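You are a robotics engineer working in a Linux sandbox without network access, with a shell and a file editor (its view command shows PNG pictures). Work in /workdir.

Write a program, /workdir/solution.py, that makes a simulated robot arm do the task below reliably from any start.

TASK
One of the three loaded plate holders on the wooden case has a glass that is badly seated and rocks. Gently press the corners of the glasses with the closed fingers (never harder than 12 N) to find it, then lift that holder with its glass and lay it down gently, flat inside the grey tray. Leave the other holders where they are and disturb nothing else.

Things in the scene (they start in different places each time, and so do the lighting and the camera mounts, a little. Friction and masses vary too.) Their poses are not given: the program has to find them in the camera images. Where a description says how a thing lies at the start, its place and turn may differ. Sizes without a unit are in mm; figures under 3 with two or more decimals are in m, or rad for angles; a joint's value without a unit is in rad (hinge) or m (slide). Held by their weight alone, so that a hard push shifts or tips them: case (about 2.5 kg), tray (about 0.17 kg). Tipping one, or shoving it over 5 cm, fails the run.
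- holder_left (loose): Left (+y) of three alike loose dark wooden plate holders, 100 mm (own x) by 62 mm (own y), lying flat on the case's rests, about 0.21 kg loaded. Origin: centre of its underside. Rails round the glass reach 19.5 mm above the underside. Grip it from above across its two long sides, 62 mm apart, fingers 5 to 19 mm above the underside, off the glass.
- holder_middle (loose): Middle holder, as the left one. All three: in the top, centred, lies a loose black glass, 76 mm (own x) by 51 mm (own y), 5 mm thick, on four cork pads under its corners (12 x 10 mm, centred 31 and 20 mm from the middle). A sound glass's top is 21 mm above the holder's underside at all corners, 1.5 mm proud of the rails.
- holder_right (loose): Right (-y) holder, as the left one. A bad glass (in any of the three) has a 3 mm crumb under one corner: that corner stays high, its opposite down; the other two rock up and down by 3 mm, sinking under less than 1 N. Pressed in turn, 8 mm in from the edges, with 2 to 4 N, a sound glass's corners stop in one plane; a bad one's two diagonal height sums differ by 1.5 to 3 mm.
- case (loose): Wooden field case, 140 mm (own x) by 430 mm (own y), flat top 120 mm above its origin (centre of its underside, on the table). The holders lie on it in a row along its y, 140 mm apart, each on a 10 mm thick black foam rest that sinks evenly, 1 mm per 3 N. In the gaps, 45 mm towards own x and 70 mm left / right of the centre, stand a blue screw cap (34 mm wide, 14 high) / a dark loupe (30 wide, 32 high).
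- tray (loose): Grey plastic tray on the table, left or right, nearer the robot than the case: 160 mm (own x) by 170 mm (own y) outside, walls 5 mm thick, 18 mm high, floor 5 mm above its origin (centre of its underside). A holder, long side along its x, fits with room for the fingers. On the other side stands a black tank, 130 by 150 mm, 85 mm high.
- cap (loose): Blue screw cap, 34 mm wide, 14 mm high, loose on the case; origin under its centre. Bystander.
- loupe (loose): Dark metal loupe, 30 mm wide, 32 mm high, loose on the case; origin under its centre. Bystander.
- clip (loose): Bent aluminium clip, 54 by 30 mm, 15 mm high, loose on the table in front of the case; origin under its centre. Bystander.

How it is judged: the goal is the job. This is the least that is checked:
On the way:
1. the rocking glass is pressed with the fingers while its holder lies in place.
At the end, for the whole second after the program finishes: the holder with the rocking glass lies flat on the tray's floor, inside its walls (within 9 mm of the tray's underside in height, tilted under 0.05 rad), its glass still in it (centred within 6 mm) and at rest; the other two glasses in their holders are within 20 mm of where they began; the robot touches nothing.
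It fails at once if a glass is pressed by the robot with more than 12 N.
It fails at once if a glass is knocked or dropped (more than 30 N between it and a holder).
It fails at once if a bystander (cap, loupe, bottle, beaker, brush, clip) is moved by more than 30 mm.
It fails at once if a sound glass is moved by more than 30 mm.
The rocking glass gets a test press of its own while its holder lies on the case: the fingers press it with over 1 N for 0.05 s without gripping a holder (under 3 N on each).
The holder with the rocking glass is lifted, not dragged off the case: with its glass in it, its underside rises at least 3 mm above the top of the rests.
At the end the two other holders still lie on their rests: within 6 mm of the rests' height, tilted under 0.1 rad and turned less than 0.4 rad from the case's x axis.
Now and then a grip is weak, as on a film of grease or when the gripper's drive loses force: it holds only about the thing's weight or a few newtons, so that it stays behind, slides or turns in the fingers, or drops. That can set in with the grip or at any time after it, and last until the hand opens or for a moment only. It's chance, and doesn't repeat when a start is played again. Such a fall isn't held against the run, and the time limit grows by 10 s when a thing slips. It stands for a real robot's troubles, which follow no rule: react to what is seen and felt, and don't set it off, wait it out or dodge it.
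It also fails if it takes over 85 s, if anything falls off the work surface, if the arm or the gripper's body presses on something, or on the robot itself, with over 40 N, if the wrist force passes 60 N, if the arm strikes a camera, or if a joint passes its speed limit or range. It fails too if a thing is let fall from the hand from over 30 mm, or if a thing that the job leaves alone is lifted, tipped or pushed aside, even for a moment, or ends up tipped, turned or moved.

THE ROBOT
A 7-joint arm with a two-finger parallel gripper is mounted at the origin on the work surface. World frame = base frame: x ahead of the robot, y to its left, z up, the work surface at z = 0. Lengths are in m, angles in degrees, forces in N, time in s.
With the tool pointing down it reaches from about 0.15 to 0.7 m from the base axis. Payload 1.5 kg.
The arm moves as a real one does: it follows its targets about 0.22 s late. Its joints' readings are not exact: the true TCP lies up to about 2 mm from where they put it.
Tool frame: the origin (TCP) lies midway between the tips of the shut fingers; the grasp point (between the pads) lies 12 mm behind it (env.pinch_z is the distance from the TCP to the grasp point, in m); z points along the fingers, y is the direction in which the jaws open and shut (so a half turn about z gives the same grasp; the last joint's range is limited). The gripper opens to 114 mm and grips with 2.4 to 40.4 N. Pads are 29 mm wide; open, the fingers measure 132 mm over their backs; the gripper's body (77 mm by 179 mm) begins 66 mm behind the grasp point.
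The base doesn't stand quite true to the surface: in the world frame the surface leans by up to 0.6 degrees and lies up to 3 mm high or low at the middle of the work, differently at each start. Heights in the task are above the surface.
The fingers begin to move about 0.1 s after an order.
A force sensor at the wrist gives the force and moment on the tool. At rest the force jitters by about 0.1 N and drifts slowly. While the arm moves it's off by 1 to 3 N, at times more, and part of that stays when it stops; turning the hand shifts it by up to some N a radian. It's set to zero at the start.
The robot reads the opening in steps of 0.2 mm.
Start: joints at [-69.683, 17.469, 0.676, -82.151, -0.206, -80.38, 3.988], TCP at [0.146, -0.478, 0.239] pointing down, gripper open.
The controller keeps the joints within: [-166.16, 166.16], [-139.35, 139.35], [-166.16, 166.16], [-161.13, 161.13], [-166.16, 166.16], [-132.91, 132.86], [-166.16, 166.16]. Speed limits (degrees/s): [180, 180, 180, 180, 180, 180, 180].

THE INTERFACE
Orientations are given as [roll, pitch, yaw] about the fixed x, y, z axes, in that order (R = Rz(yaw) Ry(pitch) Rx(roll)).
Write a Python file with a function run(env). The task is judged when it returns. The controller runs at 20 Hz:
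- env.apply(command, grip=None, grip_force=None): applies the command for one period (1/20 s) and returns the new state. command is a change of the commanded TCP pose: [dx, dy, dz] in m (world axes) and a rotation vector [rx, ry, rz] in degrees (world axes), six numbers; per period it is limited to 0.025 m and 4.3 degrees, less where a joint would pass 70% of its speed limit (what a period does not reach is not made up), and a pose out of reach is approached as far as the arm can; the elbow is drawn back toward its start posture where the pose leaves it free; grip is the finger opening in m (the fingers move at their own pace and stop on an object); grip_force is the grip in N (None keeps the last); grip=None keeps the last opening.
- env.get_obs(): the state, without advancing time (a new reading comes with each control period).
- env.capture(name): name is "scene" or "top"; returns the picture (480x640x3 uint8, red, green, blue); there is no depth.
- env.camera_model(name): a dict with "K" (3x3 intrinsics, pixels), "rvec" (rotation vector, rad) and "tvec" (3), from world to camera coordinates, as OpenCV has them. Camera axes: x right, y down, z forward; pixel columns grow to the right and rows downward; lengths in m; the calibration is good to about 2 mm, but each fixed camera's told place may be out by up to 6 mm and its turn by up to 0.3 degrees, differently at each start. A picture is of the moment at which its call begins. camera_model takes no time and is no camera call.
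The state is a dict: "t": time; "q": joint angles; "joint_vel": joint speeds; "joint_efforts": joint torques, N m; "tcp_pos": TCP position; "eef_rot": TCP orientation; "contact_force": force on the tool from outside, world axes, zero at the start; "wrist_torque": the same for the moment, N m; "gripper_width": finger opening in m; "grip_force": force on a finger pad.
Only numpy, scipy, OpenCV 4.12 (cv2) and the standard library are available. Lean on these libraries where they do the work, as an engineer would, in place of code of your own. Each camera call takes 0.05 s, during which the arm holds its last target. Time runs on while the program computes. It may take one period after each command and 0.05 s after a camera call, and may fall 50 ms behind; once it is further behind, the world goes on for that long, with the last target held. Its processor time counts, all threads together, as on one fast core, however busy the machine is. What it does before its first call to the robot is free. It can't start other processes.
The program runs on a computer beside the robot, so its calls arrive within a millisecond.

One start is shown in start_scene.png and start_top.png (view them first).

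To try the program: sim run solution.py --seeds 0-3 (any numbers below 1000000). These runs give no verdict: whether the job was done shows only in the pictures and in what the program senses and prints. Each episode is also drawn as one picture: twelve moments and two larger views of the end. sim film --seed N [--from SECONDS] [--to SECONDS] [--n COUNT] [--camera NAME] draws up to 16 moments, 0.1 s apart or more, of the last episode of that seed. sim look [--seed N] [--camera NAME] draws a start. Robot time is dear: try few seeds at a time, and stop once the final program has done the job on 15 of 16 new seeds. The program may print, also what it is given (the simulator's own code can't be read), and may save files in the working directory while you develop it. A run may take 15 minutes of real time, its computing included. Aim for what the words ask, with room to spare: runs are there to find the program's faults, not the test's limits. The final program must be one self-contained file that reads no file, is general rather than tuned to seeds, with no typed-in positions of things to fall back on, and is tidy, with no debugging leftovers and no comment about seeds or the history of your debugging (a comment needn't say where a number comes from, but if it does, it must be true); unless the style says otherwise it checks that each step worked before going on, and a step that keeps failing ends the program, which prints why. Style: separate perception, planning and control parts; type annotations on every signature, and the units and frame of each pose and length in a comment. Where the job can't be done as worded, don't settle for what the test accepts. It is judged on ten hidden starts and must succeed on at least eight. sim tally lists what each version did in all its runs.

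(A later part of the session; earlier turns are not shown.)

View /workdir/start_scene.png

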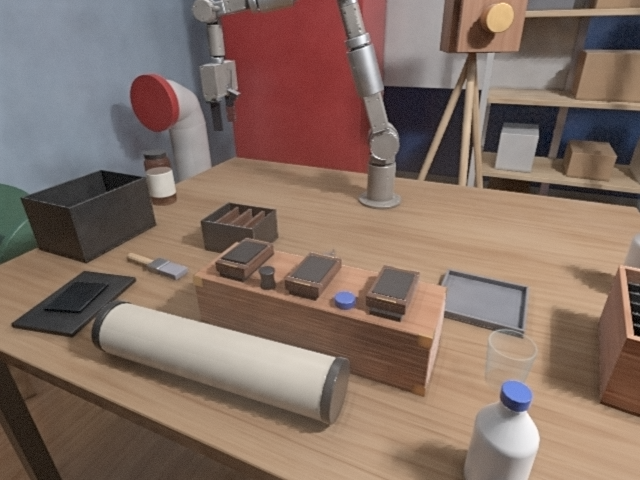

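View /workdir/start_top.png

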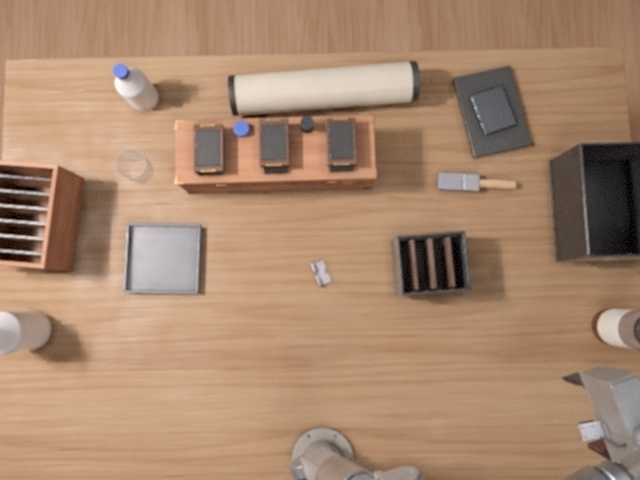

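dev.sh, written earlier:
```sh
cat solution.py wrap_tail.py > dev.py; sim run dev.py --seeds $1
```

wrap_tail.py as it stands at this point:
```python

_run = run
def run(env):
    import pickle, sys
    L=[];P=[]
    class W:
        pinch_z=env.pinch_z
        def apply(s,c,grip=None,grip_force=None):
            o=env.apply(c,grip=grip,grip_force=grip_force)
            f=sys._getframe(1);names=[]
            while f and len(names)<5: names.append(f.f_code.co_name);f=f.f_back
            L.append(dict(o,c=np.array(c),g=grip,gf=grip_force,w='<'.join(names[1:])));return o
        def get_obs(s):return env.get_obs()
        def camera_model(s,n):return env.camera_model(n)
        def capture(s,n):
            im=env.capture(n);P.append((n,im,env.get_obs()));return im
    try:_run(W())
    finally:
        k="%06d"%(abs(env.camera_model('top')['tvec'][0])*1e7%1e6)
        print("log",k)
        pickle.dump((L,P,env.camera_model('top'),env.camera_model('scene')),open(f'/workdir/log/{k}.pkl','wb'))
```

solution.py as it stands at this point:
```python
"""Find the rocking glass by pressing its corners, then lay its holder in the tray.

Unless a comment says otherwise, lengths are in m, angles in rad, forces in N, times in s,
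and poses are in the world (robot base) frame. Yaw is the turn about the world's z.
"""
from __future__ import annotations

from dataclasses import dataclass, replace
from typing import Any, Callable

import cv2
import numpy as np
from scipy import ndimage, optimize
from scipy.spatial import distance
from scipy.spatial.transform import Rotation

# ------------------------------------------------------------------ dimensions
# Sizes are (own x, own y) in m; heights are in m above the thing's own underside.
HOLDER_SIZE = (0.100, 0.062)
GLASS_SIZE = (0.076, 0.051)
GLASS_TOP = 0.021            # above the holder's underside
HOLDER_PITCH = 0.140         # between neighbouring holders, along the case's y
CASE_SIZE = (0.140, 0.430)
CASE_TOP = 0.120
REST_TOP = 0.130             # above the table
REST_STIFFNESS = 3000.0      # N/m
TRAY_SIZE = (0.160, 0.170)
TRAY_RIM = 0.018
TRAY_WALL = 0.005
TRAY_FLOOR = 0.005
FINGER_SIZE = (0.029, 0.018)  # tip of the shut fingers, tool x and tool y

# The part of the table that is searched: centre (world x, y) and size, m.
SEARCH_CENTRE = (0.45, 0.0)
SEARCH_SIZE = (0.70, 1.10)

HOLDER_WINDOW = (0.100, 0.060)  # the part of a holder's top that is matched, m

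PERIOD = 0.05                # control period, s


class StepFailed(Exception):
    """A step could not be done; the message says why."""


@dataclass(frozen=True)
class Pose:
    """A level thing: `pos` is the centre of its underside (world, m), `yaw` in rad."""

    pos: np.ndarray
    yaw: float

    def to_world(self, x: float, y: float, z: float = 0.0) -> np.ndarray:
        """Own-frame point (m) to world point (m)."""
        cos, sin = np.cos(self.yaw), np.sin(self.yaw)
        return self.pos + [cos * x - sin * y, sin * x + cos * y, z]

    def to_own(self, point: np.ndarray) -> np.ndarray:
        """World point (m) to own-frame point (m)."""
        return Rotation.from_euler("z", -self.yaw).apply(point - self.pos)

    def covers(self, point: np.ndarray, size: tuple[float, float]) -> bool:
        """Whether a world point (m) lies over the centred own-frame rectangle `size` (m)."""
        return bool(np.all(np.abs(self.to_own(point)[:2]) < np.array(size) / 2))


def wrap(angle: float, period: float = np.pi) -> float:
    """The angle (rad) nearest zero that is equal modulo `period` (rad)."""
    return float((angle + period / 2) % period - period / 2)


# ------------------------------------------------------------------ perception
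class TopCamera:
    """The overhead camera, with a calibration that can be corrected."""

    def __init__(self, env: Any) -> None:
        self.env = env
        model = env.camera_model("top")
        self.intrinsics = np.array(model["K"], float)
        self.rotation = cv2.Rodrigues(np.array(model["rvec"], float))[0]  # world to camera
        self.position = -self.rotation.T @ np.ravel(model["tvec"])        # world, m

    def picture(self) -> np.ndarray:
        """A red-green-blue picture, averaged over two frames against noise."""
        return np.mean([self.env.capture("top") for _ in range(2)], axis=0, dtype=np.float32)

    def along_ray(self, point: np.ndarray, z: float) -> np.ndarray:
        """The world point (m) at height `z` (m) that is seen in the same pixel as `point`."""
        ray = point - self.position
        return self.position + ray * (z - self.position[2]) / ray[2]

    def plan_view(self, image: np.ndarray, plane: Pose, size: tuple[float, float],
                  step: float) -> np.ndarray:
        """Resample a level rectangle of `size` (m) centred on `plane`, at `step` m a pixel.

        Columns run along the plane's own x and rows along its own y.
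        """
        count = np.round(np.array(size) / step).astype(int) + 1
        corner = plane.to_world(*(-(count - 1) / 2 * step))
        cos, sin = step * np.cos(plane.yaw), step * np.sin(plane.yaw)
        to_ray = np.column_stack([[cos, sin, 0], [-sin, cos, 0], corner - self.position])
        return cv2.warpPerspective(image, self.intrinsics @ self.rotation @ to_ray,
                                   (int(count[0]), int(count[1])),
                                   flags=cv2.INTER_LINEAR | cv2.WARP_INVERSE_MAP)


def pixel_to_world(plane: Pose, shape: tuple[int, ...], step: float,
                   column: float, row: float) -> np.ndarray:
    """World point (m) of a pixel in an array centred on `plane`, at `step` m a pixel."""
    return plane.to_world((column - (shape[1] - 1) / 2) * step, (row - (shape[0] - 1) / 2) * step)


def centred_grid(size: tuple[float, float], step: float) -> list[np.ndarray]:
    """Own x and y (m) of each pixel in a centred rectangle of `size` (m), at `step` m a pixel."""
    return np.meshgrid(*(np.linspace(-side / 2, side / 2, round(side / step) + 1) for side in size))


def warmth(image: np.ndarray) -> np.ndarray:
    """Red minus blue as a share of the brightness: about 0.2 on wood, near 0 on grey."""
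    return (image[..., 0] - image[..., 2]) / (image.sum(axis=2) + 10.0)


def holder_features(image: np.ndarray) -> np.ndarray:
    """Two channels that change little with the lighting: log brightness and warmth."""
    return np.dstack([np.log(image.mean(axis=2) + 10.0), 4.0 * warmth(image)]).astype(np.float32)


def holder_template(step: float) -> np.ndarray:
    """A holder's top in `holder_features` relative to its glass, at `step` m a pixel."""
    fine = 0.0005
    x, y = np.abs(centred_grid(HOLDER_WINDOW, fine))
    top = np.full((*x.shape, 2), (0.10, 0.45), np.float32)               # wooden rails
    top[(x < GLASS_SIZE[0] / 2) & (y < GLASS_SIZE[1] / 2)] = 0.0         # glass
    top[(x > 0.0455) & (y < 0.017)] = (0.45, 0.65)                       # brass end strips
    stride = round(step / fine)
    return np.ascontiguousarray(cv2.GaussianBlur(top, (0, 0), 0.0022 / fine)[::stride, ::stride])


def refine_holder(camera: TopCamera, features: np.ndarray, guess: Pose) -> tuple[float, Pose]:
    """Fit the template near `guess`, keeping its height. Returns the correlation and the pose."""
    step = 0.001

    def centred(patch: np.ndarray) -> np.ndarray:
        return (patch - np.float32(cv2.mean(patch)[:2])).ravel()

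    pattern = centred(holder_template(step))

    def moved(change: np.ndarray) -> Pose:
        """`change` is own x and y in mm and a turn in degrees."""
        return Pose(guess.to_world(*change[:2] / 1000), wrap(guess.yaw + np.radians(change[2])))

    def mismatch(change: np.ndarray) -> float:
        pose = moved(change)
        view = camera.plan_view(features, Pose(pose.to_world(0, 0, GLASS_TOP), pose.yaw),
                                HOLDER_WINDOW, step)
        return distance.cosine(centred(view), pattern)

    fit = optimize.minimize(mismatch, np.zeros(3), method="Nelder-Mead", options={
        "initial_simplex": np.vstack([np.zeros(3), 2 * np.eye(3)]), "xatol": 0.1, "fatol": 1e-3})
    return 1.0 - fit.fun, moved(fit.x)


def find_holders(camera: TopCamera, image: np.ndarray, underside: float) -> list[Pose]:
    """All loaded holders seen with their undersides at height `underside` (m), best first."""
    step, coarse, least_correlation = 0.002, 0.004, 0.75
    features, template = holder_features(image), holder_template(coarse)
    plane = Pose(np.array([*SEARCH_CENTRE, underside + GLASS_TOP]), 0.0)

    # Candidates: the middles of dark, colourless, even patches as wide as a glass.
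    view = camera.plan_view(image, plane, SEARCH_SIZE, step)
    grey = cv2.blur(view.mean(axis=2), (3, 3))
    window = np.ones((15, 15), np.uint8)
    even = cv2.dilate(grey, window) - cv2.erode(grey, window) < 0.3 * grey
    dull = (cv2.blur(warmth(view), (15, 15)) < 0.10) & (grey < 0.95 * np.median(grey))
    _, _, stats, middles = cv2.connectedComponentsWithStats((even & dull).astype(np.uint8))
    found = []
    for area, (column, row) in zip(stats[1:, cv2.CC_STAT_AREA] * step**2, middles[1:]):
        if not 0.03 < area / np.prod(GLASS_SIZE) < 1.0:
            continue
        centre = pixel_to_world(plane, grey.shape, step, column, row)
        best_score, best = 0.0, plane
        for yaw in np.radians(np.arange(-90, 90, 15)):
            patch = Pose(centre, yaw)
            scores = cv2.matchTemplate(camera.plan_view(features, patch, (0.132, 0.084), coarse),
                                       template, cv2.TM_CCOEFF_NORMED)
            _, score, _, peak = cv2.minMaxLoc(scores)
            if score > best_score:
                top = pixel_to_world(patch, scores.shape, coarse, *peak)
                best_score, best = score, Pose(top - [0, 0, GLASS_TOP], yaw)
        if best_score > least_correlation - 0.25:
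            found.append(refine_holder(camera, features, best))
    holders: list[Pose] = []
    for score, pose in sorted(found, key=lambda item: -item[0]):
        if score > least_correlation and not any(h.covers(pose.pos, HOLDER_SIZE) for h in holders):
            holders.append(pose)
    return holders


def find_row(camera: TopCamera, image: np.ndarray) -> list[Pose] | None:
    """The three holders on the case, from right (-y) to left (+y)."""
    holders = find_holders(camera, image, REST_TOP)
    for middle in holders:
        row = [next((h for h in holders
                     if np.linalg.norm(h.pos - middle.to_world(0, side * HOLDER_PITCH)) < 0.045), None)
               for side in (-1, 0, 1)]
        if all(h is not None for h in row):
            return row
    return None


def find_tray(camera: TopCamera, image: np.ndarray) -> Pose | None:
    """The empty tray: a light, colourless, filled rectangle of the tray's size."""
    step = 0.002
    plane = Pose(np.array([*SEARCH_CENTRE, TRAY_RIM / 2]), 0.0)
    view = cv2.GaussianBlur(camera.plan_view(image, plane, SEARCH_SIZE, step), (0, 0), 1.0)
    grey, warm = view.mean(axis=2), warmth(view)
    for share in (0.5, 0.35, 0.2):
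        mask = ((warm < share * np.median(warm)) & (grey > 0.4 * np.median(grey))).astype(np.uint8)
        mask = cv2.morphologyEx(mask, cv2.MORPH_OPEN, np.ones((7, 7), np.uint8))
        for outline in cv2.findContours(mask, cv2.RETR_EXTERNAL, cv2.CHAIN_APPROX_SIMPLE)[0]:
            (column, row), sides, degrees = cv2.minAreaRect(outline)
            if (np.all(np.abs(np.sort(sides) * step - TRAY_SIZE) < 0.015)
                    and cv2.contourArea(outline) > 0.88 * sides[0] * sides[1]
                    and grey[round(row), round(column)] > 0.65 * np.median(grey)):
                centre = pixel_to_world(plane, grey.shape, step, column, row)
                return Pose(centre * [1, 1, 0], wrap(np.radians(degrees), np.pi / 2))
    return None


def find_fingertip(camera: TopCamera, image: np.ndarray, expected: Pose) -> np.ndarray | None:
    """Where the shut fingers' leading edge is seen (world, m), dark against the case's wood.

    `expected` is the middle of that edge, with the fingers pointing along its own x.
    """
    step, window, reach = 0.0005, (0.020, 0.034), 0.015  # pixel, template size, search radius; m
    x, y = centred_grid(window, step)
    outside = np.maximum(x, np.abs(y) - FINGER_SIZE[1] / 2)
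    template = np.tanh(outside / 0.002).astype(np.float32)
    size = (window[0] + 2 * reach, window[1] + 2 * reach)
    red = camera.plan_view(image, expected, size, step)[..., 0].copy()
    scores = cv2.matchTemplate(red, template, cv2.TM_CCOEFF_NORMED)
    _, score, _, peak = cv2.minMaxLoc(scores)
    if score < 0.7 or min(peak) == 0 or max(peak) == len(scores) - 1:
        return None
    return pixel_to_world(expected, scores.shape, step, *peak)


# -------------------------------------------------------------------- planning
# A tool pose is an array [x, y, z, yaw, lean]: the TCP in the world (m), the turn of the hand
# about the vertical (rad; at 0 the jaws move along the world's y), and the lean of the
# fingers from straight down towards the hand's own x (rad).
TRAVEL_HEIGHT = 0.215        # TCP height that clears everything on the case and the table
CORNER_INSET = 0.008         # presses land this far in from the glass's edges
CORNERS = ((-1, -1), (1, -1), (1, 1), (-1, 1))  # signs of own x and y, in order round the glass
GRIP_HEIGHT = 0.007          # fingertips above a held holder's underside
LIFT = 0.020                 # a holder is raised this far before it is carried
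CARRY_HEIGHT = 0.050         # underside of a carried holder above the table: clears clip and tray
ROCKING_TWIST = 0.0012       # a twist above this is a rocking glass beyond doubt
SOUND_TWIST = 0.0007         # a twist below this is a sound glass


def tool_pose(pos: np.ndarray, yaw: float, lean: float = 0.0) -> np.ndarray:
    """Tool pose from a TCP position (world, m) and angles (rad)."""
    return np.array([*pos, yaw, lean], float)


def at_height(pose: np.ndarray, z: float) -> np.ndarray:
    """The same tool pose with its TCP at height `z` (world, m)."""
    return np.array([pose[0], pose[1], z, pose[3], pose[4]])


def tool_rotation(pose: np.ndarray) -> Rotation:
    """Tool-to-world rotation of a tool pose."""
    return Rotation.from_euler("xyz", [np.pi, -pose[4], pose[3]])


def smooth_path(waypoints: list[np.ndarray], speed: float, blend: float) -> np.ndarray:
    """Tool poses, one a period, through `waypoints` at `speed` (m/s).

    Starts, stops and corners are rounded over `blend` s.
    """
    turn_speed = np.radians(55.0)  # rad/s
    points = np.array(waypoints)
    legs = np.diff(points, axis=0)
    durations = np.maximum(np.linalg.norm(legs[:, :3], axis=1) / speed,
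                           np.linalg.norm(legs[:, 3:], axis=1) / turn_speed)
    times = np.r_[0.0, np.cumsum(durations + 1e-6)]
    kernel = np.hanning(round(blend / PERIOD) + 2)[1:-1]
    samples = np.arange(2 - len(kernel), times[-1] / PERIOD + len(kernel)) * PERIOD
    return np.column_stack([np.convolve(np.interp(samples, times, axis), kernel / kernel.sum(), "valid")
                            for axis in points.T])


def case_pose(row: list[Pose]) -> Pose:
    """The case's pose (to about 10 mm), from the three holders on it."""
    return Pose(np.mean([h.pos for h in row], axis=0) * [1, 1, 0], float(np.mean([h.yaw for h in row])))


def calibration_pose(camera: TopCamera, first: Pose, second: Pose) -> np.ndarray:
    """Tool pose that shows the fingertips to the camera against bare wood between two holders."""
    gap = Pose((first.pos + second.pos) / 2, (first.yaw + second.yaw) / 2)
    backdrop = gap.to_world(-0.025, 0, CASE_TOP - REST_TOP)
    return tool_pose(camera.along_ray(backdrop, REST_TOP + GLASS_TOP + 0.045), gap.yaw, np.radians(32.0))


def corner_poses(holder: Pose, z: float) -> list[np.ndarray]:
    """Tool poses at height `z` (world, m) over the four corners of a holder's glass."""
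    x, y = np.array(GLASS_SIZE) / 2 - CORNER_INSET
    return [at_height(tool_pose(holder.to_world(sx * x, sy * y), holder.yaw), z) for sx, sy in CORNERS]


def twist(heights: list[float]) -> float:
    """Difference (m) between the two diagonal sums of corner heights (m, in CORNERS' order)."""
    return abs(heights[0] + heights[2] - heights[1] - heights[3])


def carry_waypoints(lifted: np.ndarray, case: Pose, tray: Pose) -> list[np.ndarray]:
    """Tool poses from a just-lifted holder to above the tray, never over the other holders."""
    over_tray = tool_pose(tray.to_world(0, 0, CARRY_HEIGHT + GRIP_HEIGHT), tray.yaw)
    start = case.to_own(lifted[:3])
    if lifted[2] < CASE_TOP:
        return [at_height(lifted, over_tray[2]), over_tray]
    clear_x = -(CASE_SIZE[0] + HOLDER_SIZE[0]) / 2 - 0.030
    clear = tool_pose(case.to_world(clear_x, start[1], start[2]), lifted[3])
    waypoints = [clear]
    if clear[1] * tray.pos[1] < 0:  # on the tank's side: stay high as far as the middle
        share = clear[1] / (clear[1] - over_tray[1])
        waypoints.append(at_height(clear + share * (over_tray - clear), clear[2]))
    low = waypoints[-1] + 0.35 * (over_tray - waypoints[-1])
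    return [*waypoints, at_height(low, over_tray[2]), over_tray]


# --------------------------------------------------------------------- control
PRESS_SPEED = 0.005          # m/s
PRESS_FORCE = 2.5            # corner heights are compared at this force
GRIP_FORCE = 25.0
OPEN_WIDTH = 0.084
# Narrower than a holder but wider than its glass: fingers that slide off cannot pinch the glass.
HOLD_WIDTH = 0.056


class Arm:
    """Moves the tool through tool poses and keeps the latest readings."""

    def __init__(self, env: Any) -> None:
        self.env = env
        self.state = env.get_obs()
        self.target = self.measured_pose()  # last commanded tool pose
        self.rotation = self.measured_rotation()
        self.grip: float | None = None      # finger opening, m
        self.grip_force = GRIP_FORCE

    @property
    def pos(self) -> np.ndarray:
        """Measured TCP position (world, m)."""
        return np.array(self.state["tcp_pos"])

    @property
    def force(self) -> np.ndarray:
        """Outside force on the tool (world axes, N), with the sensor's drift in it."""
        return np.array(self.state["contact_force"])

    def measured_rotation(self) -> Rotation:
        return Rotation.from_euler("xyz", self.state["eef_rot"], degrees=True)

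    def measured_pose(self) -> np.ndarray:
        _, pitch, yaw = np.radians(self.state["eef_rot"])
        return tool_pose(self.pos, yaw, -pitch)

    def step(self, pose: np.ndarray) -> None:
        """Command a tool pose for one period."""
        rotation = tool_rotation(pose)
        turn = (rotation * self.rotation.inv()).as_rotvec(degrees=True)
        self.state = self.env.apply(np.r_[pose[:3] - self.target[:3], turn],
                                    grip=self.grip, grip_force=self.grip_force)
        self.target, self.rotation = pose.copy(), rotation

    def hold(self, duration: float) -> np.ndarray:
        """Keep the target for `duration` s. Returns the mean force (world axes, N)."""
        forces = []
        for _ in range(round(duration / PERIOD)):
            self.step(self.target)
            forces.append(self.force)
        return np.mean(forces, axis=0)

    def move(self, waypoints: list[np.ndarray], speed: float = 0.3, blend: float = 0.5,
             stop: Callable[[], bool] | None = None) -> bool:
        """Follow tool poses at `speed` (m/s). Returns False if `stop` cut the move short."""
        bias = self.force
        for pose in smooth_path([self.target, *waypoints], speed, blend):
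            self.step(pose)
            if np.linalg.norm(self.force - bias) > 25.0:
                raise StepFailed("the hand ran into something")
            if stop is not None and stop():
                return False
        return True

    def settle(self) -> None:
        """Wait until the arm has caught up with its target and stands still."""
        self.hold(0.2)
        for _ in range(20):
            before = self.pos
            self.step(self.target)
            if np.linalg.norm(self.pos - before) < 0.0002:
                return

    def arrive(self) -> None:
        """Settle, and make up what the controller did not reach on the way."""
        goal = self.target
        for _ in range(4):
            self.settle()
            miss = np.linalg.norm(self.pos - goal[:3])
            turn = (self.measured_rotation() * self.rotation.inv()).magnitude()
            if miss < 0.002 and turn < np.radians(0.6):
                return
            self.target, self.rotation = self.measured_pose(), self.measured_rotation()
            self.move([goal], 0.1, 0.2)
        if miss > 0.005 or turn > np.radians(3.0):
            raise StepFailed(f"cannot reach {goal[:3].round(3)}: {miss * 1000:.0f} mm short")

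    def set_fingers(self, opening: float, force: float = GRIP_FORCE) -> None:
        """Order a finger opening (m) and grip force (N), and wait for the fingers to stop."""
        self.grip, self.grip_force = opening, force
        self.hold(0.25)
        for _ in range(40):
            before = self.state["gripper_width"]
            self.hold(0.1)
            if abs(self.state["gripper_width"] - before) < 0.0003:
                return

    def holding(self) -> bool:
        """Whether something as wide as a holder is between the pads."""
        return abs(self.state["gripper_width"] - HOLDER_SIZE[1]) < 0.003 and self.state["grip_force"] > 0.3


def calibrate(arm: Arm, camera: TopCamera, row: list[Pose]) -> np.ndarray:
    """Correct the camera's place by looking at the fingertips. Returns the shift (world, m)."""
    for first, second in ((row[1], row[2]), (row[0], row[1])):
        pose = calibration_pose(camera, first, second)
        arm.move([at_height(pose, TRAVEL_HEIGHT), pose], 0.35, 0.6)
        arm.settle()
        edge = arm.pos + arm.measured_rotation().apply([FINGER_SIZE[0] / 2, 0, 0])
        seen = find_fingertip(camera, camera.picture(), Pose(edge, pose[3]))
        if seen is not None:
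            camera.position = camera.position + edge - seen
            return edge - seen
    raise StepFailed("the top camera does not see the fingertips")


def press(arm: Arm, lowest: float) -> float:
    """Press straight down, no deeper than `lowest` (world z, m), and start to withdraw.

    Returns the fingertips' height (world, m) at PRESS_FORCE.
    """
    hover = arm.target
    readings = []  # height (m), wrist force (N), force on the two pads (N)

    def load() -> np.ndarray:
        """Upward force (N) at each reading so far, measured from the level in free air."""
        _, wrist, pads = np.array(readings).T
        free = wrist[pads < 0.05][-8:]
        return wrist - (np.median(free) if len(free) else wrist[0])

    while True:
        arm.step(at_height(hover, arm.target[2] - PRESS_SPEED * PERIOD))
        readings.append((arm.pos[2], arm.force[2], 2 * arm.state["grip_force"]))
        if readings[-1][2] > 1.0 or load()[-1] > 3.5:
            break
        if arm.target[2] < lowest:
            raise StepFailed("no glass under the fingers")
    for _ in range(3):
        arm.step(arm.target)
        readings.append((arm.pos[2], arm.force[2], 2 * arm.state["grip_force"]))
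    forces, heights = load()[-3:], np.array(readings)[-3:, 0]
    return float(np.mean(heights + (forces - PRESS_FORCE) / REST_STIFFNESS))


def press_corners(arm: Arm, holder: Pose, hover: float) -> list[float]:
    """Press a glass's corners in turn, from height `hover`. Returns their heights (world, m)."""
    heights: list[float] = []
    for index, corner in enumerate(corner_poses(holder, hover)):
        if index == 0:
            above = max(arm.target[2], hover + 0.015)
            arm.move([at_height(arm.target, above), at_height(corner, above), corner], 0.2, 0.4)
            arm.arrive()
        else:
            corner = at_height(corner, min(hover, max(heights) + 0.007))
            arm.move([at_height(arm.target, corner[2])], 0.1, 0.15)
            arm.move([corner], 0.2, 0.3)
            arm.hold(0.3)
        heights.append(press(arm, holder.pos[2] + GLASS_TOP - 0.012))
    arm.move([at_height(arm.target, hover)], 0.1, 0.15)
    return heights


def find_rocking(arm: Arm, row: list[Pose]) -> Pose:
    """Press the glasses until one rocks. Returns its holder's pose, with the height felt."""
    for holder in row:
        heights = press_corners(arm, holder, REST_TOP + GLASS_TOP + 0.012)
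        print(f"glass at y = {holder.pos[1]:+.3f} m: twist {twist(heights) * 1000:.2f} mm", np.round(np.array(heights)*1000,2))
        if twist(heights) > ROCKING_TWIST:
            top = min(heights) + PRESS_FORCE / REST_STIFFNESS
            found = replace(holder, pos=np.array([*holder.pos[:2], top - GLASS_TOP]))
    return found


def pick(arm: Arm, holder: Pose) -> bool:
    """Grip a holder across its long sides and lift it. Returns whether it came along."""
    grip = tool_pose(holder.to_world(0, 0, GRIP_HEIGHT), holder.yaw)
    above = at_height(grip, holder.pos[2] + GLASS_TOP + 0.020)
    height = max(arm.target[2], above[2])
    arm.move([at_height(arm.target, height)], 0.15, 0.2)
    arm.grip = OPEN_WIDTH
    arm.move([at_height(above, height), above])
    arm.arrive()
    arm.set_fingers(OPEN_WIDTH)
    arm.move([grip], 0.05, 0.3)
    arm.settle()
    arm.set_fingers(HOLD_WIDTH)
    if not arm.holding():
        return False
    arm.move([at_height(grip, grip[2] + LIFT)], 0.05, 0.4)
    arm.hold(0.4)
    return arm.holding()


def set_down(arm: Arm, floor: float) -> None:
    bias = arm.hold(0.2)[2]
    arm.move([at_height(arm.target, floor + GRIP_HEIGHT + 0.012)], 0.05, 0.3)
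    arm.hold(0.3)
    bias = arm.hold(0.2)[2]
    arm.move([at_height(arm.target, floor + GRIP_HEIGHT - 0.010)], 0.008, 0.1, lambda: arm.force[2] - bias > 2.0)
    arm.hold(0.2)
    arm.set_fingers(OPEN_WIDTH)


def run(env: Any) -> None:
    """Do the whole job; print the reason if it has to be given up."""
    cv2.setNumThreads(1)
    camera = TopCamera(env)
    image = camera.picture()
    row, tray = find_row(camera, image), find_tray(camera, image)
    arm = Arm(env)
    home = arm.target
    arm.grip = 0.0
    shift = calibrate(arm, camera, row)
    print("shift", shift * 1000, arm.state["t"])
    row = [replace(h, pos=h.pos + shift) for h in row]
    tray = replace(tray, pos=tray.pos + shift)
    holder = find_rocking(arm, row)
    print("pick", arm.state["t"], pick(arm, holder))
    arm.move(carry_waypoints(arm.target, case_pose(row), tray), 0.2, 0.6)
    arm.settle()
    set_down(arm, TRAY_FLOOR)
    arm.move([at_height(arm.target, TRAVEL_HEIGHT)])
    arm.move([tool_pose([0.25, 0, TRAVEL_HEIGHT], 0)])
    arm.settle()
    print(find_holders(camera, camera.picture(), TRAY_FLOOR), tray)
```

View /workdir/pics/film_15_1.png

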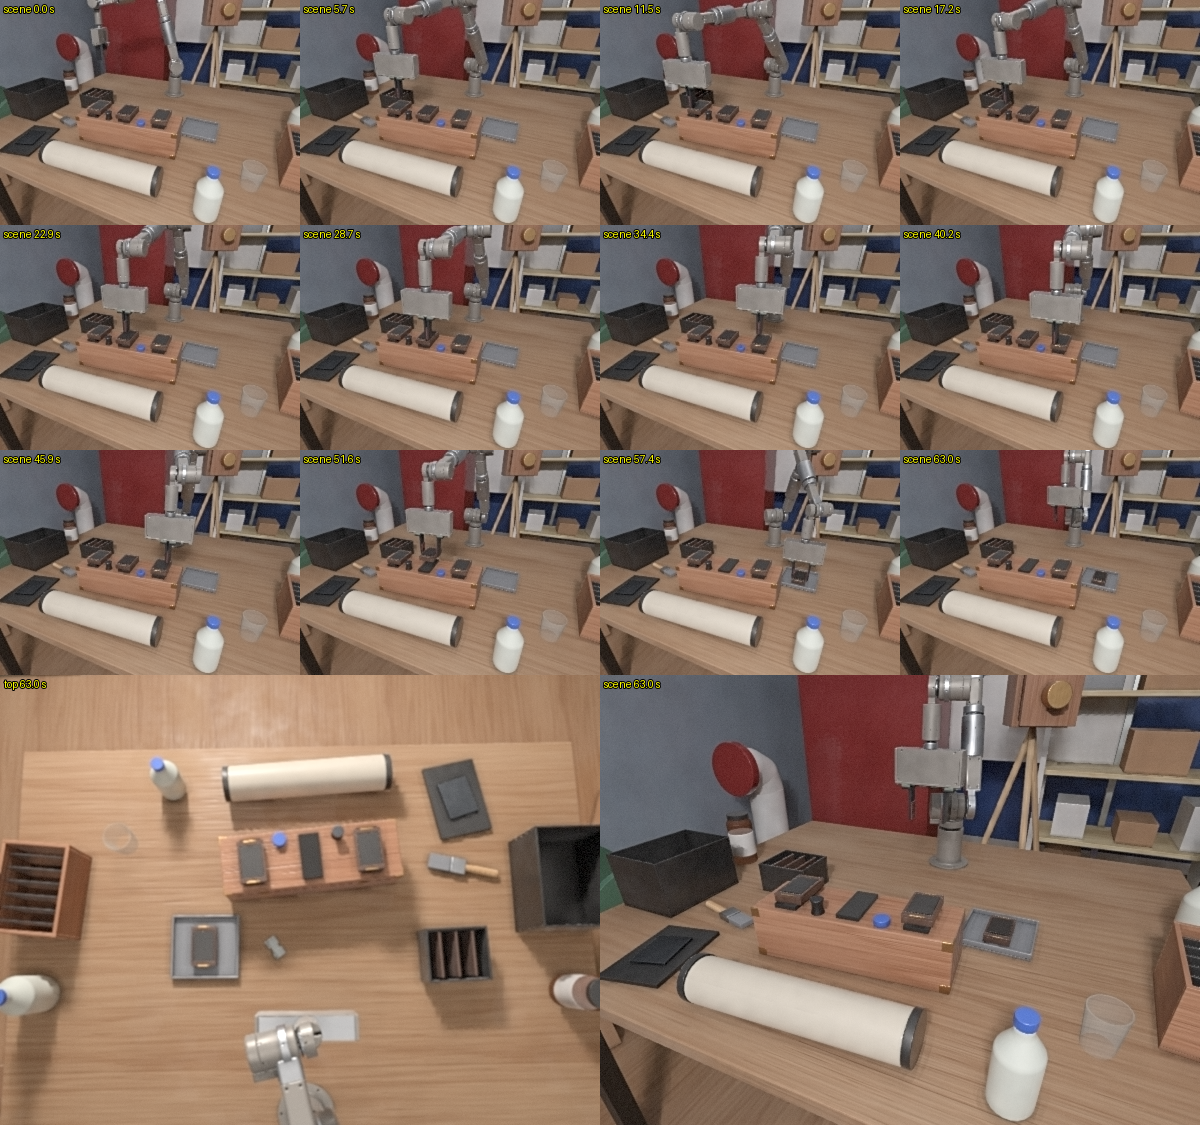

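```bash
cd /workdir; python3 - <<'E'
s=open('solution.py').read()
i=s.index("def press(arm")
s=s[:i]+'''def press(arm: Arm, lowest: float) -> float:
    """Press straight down with the shut fingers, no deeper than `lowest` (world z, m).

    Returns the fingertips' height (world, m) at PRESS_FORCE.
    """
    pad_bias = arm.state["grip_force"]
    readings: list[tuple[float, float, float]] = []  # height (m), wrist force, pad force (N)

    def advance(depth: float) -> None:
        arm.step(at_height(arm.target, arm.target[2] - depth))
        readings.append((arm.pos[2], arm.force[2], 2 * (arm.state["grip_force"] - pad_bias)))

    def loads() -> np.ndarray:
        """Upward wrist force (N) at each reading, less its level just before the touch."""
        _, wrist, pads = np.array(readings).T
        free = wrist[pads < 0.05][-30:]
        return wrist - (np.median(free) if len(free) else wrist[0])

    # The pads feel the touch without the wrist sensor's noise. The arm's lag carries the
    # force on to about 3 N after the target has stopped.
    advance(0.0)
    while readings[-1][2] < 1.3 and loads()[-1] < 3.0:
        if arm.target[2] < lowest:
            raise StepFailed("no glass under the fingers")
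        advance(PRESS_SPEED * PERIOD)
    for _ in range(3):
        advance(0.0)
    heights = np.array(readings)[-3:, 0]
    return float(np.mean(heights + (loads()[-3:] - PRESS_FORCE) / REST_STIFFNESS))


def press_corners(arm: Arm, holder: Pose) -> list[float]:
    """Press a glass's corners in turn. Returns their heights (world, m) in CORNERS' order."""
    top = holder.pos[2] + GLASS_TOP
    heights: list[float] = []
    for corner in corner_poses(holder, top + 0.012):
        if heights:
            arm.move([at_height(corner, arm.target[2])], 0.2, 0.3)
            arm.hold(0.3)
        else:
            arm.travel(corner, top + 0.030, 0.2)
        heights.append(press(arm, top - 0.012))
        arm.move([at_height(arm.target, max(heights) + 0.007)], 0.04, 0.15)
    return heights


def find_rocking(arm: Arm, row: list[Pose]) -> tuple[int, float]:
    """Press the glasses until one rocks.

    Returns its holder's index in `row` and the felt height of that holder's underside (world, m).
    """
    twists = np.zeros(len(row))
    for turn in range(len(row) + 1):
        index = turn if turn < len(row) else int(np.argmax(twists))  # last: the likeliest again
        heights = press_corners(arm, row[index])
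        twists[index] = twist(heights)
        print(f"{HOLDER_NAMES[index]} glass: diagonals differ by {twists[index] * 1000:.2f} mm")
        if twists[index] > ROCKING_TWIST:
            return index, min(heights) + PRESS_FORCE / REST_STIFFNESS - GLASS_TOP
    raise StepFailed("none of the glasses rocks")


def feel_height(arm: Arm, holder: Pose) -> Pose:
    """Touch the middle of a holder's glass. Returns the holder's pose with the felt height."""
    top = holder.pos[2] + GLASS_TOP
    arm.grip = 0.0
    arm.travel(tool_pose(holder.to_world(0, 0, GLASS_TOP + 0.018), holder.yaw), TRAVEL_HEIGHT)
    arm.set_fingers(0.0)
    felt = press(arm, top - 0.020)
    arm.move([at_height(arm.target, felt + 0.010)], 0.04, 0.15)
    return holder.at_height(felt - GLASS_TOP)


def pick(arm: Arm, holder: Pose) -> bool:
    """Grip a holder across its long sides and lift it. Returns whether it came along."""
    grip = tool_pose(holder.to_world(0, 0, GRIP_HEIGHT), holder.yaw)
    above = at_height(grip, holder.pos[2] + GLASS_TOP + 0.018)
    arm.grip = OPEN_WIDTH
    arm.travel(above, above[2])
    arm.set_fingers(OPEN_WIDTH)
    if arm.lower(grip[2], 0.03, 4.0) and arm.pos[2] > grip[2] + 0.006:
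        print("the fingers met something beside the holder")
        return False
    arm.settle()
    for _ in range(2):
        arm.set_fingers(HOLD_WIDTH)
        if arm.holding(GRIP_FORCE / 2):
            break
        print("the grip is weak: gripping again")
        arm.set_fingers(OPEN_WIDTH)
    else:
        return False
    resting = arm.target
    arm.move([at_height(resting, resting[2] + LIFT)], 0.04, 0.4)
    arm.hold(0.3)
    if arm.holding(GRIP_FORCE / 2):
        return True
    print("the holder slipped as it was lifted")
    if arm.holding():
        set_down(arm, holder.pos[2])
    return False


def set_down(arm: Arm, floor: float) -> None:
    """Lower the held holder onto a surface at about height `floor` (world, m), and let go."""
    level = floor + GRIP_HEIGHT
    touched = arm.lower(level + 0.016, 0.04, 4.0)
    if not touched and arm.holding():
        arm.settle()
        touched = arm.lower(level - 0.012, 0.008, 1.5)
    if not arm.holding():
        return
    if not touched:
        raise StepFailed("no surface under the holder")
    if arm.pos[2] > level + 0.005:
        # It has slid or turned in the fingers: a light grip lets it come to lie flat.
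        arm.set_fingers(HOLD_WIDTH, 3.0)
        arm.lower(level + 0.003, 0.015, 10.0)
        arm.settle()
    arm.set_fingers(OPEN_WIDTH, arm.grip_force)


def carry_to_tray(arm: Arm, case: Pose, tray: Pose) -> None:
    """Carry the lifted holder to the tray and lay it down; stop short if it is lost."""
    if arm.move(carry_waypoints(arm.target, case, tray), 0.2, 0.6, lambda: not arm.holding()):
        arm.hold(0.2)
        set_down(arm, tray.pos[2] + TRAY_FLOOR)
    else:
        print("the holder slipped on the way")


def withdraw(arm: Arm) -> None:
    """Open the hand, raise it, and take it out of the camera's view of the work."""
    if arm.grip != OPEN_WIDTH:
        arm.set_fingers(OPEN_WIDTH)
    start = arm.target
    arm.move([at_height(start, start[2] + 0.015)], 0.04, 0.2)
    arm.move([at_height(start, TRAVEL_HEIGHT), tool_pose(np.array(LOOKOUT), 0.0)], 0.35)
    arm.hold(0.3)


def survey(camera: TopCamera) -> tuple[list[Pose], Pose]:
    """The three holders (right to left) and the tray."""
    for _ in range(3):
        image = camera.picture()
        row, tray = find_row(camera, image), find_tray(camera, image)
        if row is not None and tray is not None:
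            return row, tray
    raise StepFailed(f"cannot see the {'three holders' if row is None else 'tray'}")


def relocate(camera: TopCamera, case: Pose, others: list[Pose]) -> Pose:
    """Where the holder that is being moved lies now."""
    for _ in range(3):
        holder = find_moved_holder(camera, camera.picture(), case, others)
        if holder is not None:
            return holder
    raise StepFailed("cannot see the holder lying face up with its glass in it")


def do_job(env: Any) -> None:
    """Survey, calibrate, test the glasses, then move the bad one until it is seen in the tray."""
    camera = TopCamera(env)
    row, tray = survey(camera)
    arm = Arm(env)
    shift = calibrate(arm, camera, row)
    row, tray = [Pose(h.pos + shift, h.yaw) for h in row], Pose(tray.pos + shift, tray.yaw)
    case = case_pose(row)

    index, underside = find_rocking(arm, row)
    holder, others = row[index].at_height(underside), row[:index] + row[index + 1:]
    tray = tray.at_height(underside - REST_TOP)
    for attempt in range(MAX_ATTEMPTS):
        if attempt > 0:
            seen_elsewhere = np.linalg.norm(seen.pos - holder.pos) > 0.010
            holder = feel_height(arm, seen) if seen_elsewhere else seen.at_height(holder.pos[2])
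        if pick(arm, holder):
            carry_to_tray(arm, case, tray)
        withdraw(arm)
        seen = relocate(camera, case, others)
        if lies_in_tray(seen, tray):
            print(f"done: the {HOLDER_NAMES[index]} holder lies in the tray")
            return
    raise StepFailed(f"the holder is not in the tray after {MAX_ATTEMPTS} attempts")


def run(env: Any) -> None:
    """Do the job; if it has to be given up, stop and print why."""
    cv2.setNumThreads(1)
    try:
        do_job(env)
    except StepFailed as failure:
        print(f"giving up: {failure}")
'''
s=s.replace('''    for attempt in range(MAX_ATTEMPTS):
        if attempt > 0:
            seen_elsewhere = np.linalg.norm(seen.pos - holder.pos) > 0.010
            holder = feel_height(arm, seen) if seen_elsewhere else seen.at_height(holder.pos[2])
''','''    seen = holder
    for _ in range(MAX_ATTEMPTS):
        moved = np.linalg.norm(seen.pos[:2] - holder.pos[:2]) > 0.008
        holder = feel_height(arm, seen) if moved else seen.at_height(holder.pos[2])
''')
s=s.replace('''    def covers(''','''    def at_height(self, z: float) -> Pose:
        """The same pose with its underside at height `z` (world, m)."""
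        return Pose(np.array([self.pos[0], self.pos[1], z]), self.yaw)

    def covers(''').replace("dataclass, replace","dataclass")
s=s.replace('''def find_tray(''','''def find_moved_holder(camera: TopCamera, image: np.ndarray, case: Pose,
                      others: list[Pose]) -> Pose | None:
    """The holder that is not one of `others`: in the tray, on the table or on the case."""
    for underside in (TRAY_FLOOR, REST_TOP):
        for holder in find_holders(camera, image, underside):
            raised = camera.along_ray(holder.to_world(0, 0, GLASS_TOP), REST_TOP + GLASS_TOP)
            if (case.covers(raised, CASE_SIZE) == (underside == REST_TOP)
                    and not any(other.covers(raised, HOLDER_SIZE) for other in others)):
                return holder
    return None


def find_tray(''')
s=s.replace('''ROCKING_TWIST = 0.0012       # a twist above this is a rocking glass beyond doubt
SOUND_TWIST = 0.0007         # a twist below this is a sound glass
''','''ROCKING_TWIST = 0.0008       # about midway between a sound glass and the least bad one
LOOKOUT = (0.22, 0.0, TRAVEL_HEIGHT)  # TCP position from which the arm hides none of the work
''')
s=s.replace('''

# --------------------------------------------------------------------- control
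''','''

def lies_in_tray(holder: Pose, tray: Pose) -> bool:
    """Whether all four corners of a holder are inside the tray's walls."""
    inside = (TRAY_SIZE[0] - 2 * TRAY_WALL, TRAY_SIZE[1] - 2 * TRAY_WALL)
    return all(tray.covers(holder.to_world(sx * HOLDER_SIZE[0] / 2, sy * HOLDER_SIZE[1] / 2), inside)
               for sx, sy in CORNERS)


# --------------------------------------------------------------------- control
HOLDER_NAMES = ("right", "middle", "left")
MAX_ATTEMPTS = 4             # at moving the holder
''')
s=s.replace('''    def set_fingers(''','''    def travel(self, goal: np.ndarray, height: float, speed: float = 0.3) -> None:
        """Go to a tool pose at `speed` (m/s), crossing at no less than `height` (world z, m)."""
        height = max(height, self.target[2])
        self.move([at_height(self.target, height), at_height(goal, height), goal], speed, 0.4)
        self.arrive()

    def lower(self, z: float, speed: float, limit: float) -> bool:
        """Go down towards height `z` (world, m) at `speed` (m/s).

        Stops and eases off if the upward force grows by `limit` N. Returns whether it did.
        """
        bias = self.hold(0.15)[2]
        if self.move([at_height(self.target, z)], speed, 0.2, lambda: self.force[2] - bias > limit):
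            return False
        self.step(at_height(self.target, self.pos[2]))
        self.hold(0.3)
        return True

    def set_fingers(''')
s=s.replace('''    def holding(self) -> bool:
        """Whether something as wide as a holder is between the pads."""
        return abs(self.state["gripper_width"] - HOLDER_SIZE[1]) < 0.003 and self.state["grip_force"] > 0.3
''','''    def holding(self, least_force: float = 0.0) -> bool:
        """Whether something as wide as a holder is gripped with at least `least_force` N."""
        return (abs(self.state["gripper_width"] - HOLDER_SIZE[1]) < 0.003
                and self.state["grip_force"] >= least_force)
''')
s=s.replace('''        self.grip, self.grip_force = opening, force
        self.hold(0.25)
''','''        if (opening, force) != (self.grip, self.grip_force):
            self.grip, self.grip_force = opening, force
            self.hold(0.25)
''')
s=s.replace('''    for first, second in ((row[1], row[2])''','''    arm.grip = 0.0
    for first, second in ((row[1], row[2])''')
open('solution.py','w').write(s)
E
python3 - <<'E'
s=open('/workdir/wrap_tail.py').read()
s=s.replace('''    try:_run(W())
''','''    g=globals();_c=g['calibrate'];_r=g['relocate']
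    def cal(*a):
        r=_c(*a);print('shift',(r*1e3).round(1),[h.pos[:2].round(3).tolist() for h in a[2]]);return r
    def rel(cam,case,others):
        r=_r(cam,case,others);hs=find_holders(cam,P[-1][1].astype(np.float32),REST_TOP)
        print('seen',round(env.get_obs()['t'],1),r.pos.round(3),round(np.degrees(r.yaw),1),'others moved',[min((round(float(np.linalg.norm(h.pos-o.pos)*1e3),1),round(float(np.degrees(h.yaw-o.yaw)),1)) for h in hs) for o in others]);return r
    g['calibrate']=cal;g['relocate']=rel
    try:_run(W())
''')
open('/workdir/wrap_tail.py','w').write(s)
E
sh dev.sh 8-11
```

```text
seed 8: ran (47.53 s, 1.63 s of it while the program computed)
  peaks (forces smoothed over 0.04 s; joint_speed as a share of its limit): {'wrist_N': 5.37, 'joint_speed': 0.27}
  printed:
    shift [5.3 4.3 0. ] [[0.508, -0.145], [0.498, -0.002], [0.506, 0.138]]
    right glass: diagonals differ by 1.90 mm
    the holder slipped as it was lifted
    seen 27.5 [ 0.512 -0.141  0.13 ] 2.4 others moved [(0.0, 0.2), (0.2, 0.5)]
    seen 46.2 [0.311 0.314 0.005] 8.0 others moved [(0.0, -0.1), (0.0, 0.0)]
    done: the right holder lies in the tray
    log 242765
seed 9: ran (6.54 s, 0.19 s of it while the program computed)
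  peaks (forces smoothed over 0.04 s; joint_speed as a share of its limit): {'wrist_N': 1.88, 'joint_speed': 0.32}
  printed:
    giving up: the top camera does not see the fingertips
    log 204882
seed 10: ran (37.43 s, 0.68 s of it while the program computed)
  peaks (forces smoothed over 0.04 s; joint_speed as a share of its limit): {'wrist_N': 4.26, 'joint_speed': 0.47}
  printed:
    shift [4.5 0.2 0. ] [[0.654, -0.168], [0.661, -0.027], [0.673, 0.103]]
    right glass: diagonals differ by 1.66 mm
    seen 36.1 [ 0.43  -0.314  0.005] -2.3 others moved [(0.0, -0.1), (0.0, 0.0)]
    done: the right holder lies in the tray
    log 151175
seed 11: ran (70.33 s, 0.62 s of it while the program computed)
  peaks (forces smoothed over 0.04 s; joint_speed as a share of its limit): {'wrist_N': 3.35, 'joint_speed': 0.26}
  printed:
    shift [10.6  1.   0. ] [[0.577, -0.231], [0.595, -0.089], [0.592, 0.054]]
    right glass: diagonals differ by 0.13 mm
    middle glass: diagonals differ by 0.06 mm
    left glass: diagonals differ by 1.87 mm
    seen 69.0 [0.381 0.241 0.005] 6.4 others moved [(0.0, -0.3), (0.0, 0.0)]
    done: the left holder lies in the tray
    log 251528
seed 8 drawn, picture: /workdir/pics/film_19_8.png
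seed 9 drawn, picture: /workdir/pics/film_19_9.png
seed 10 drawn, picture: /workdir/pics/film_19_10.png
seed 11 drawn, picture: /workdir/pics/film_19_11.png
4 run
```

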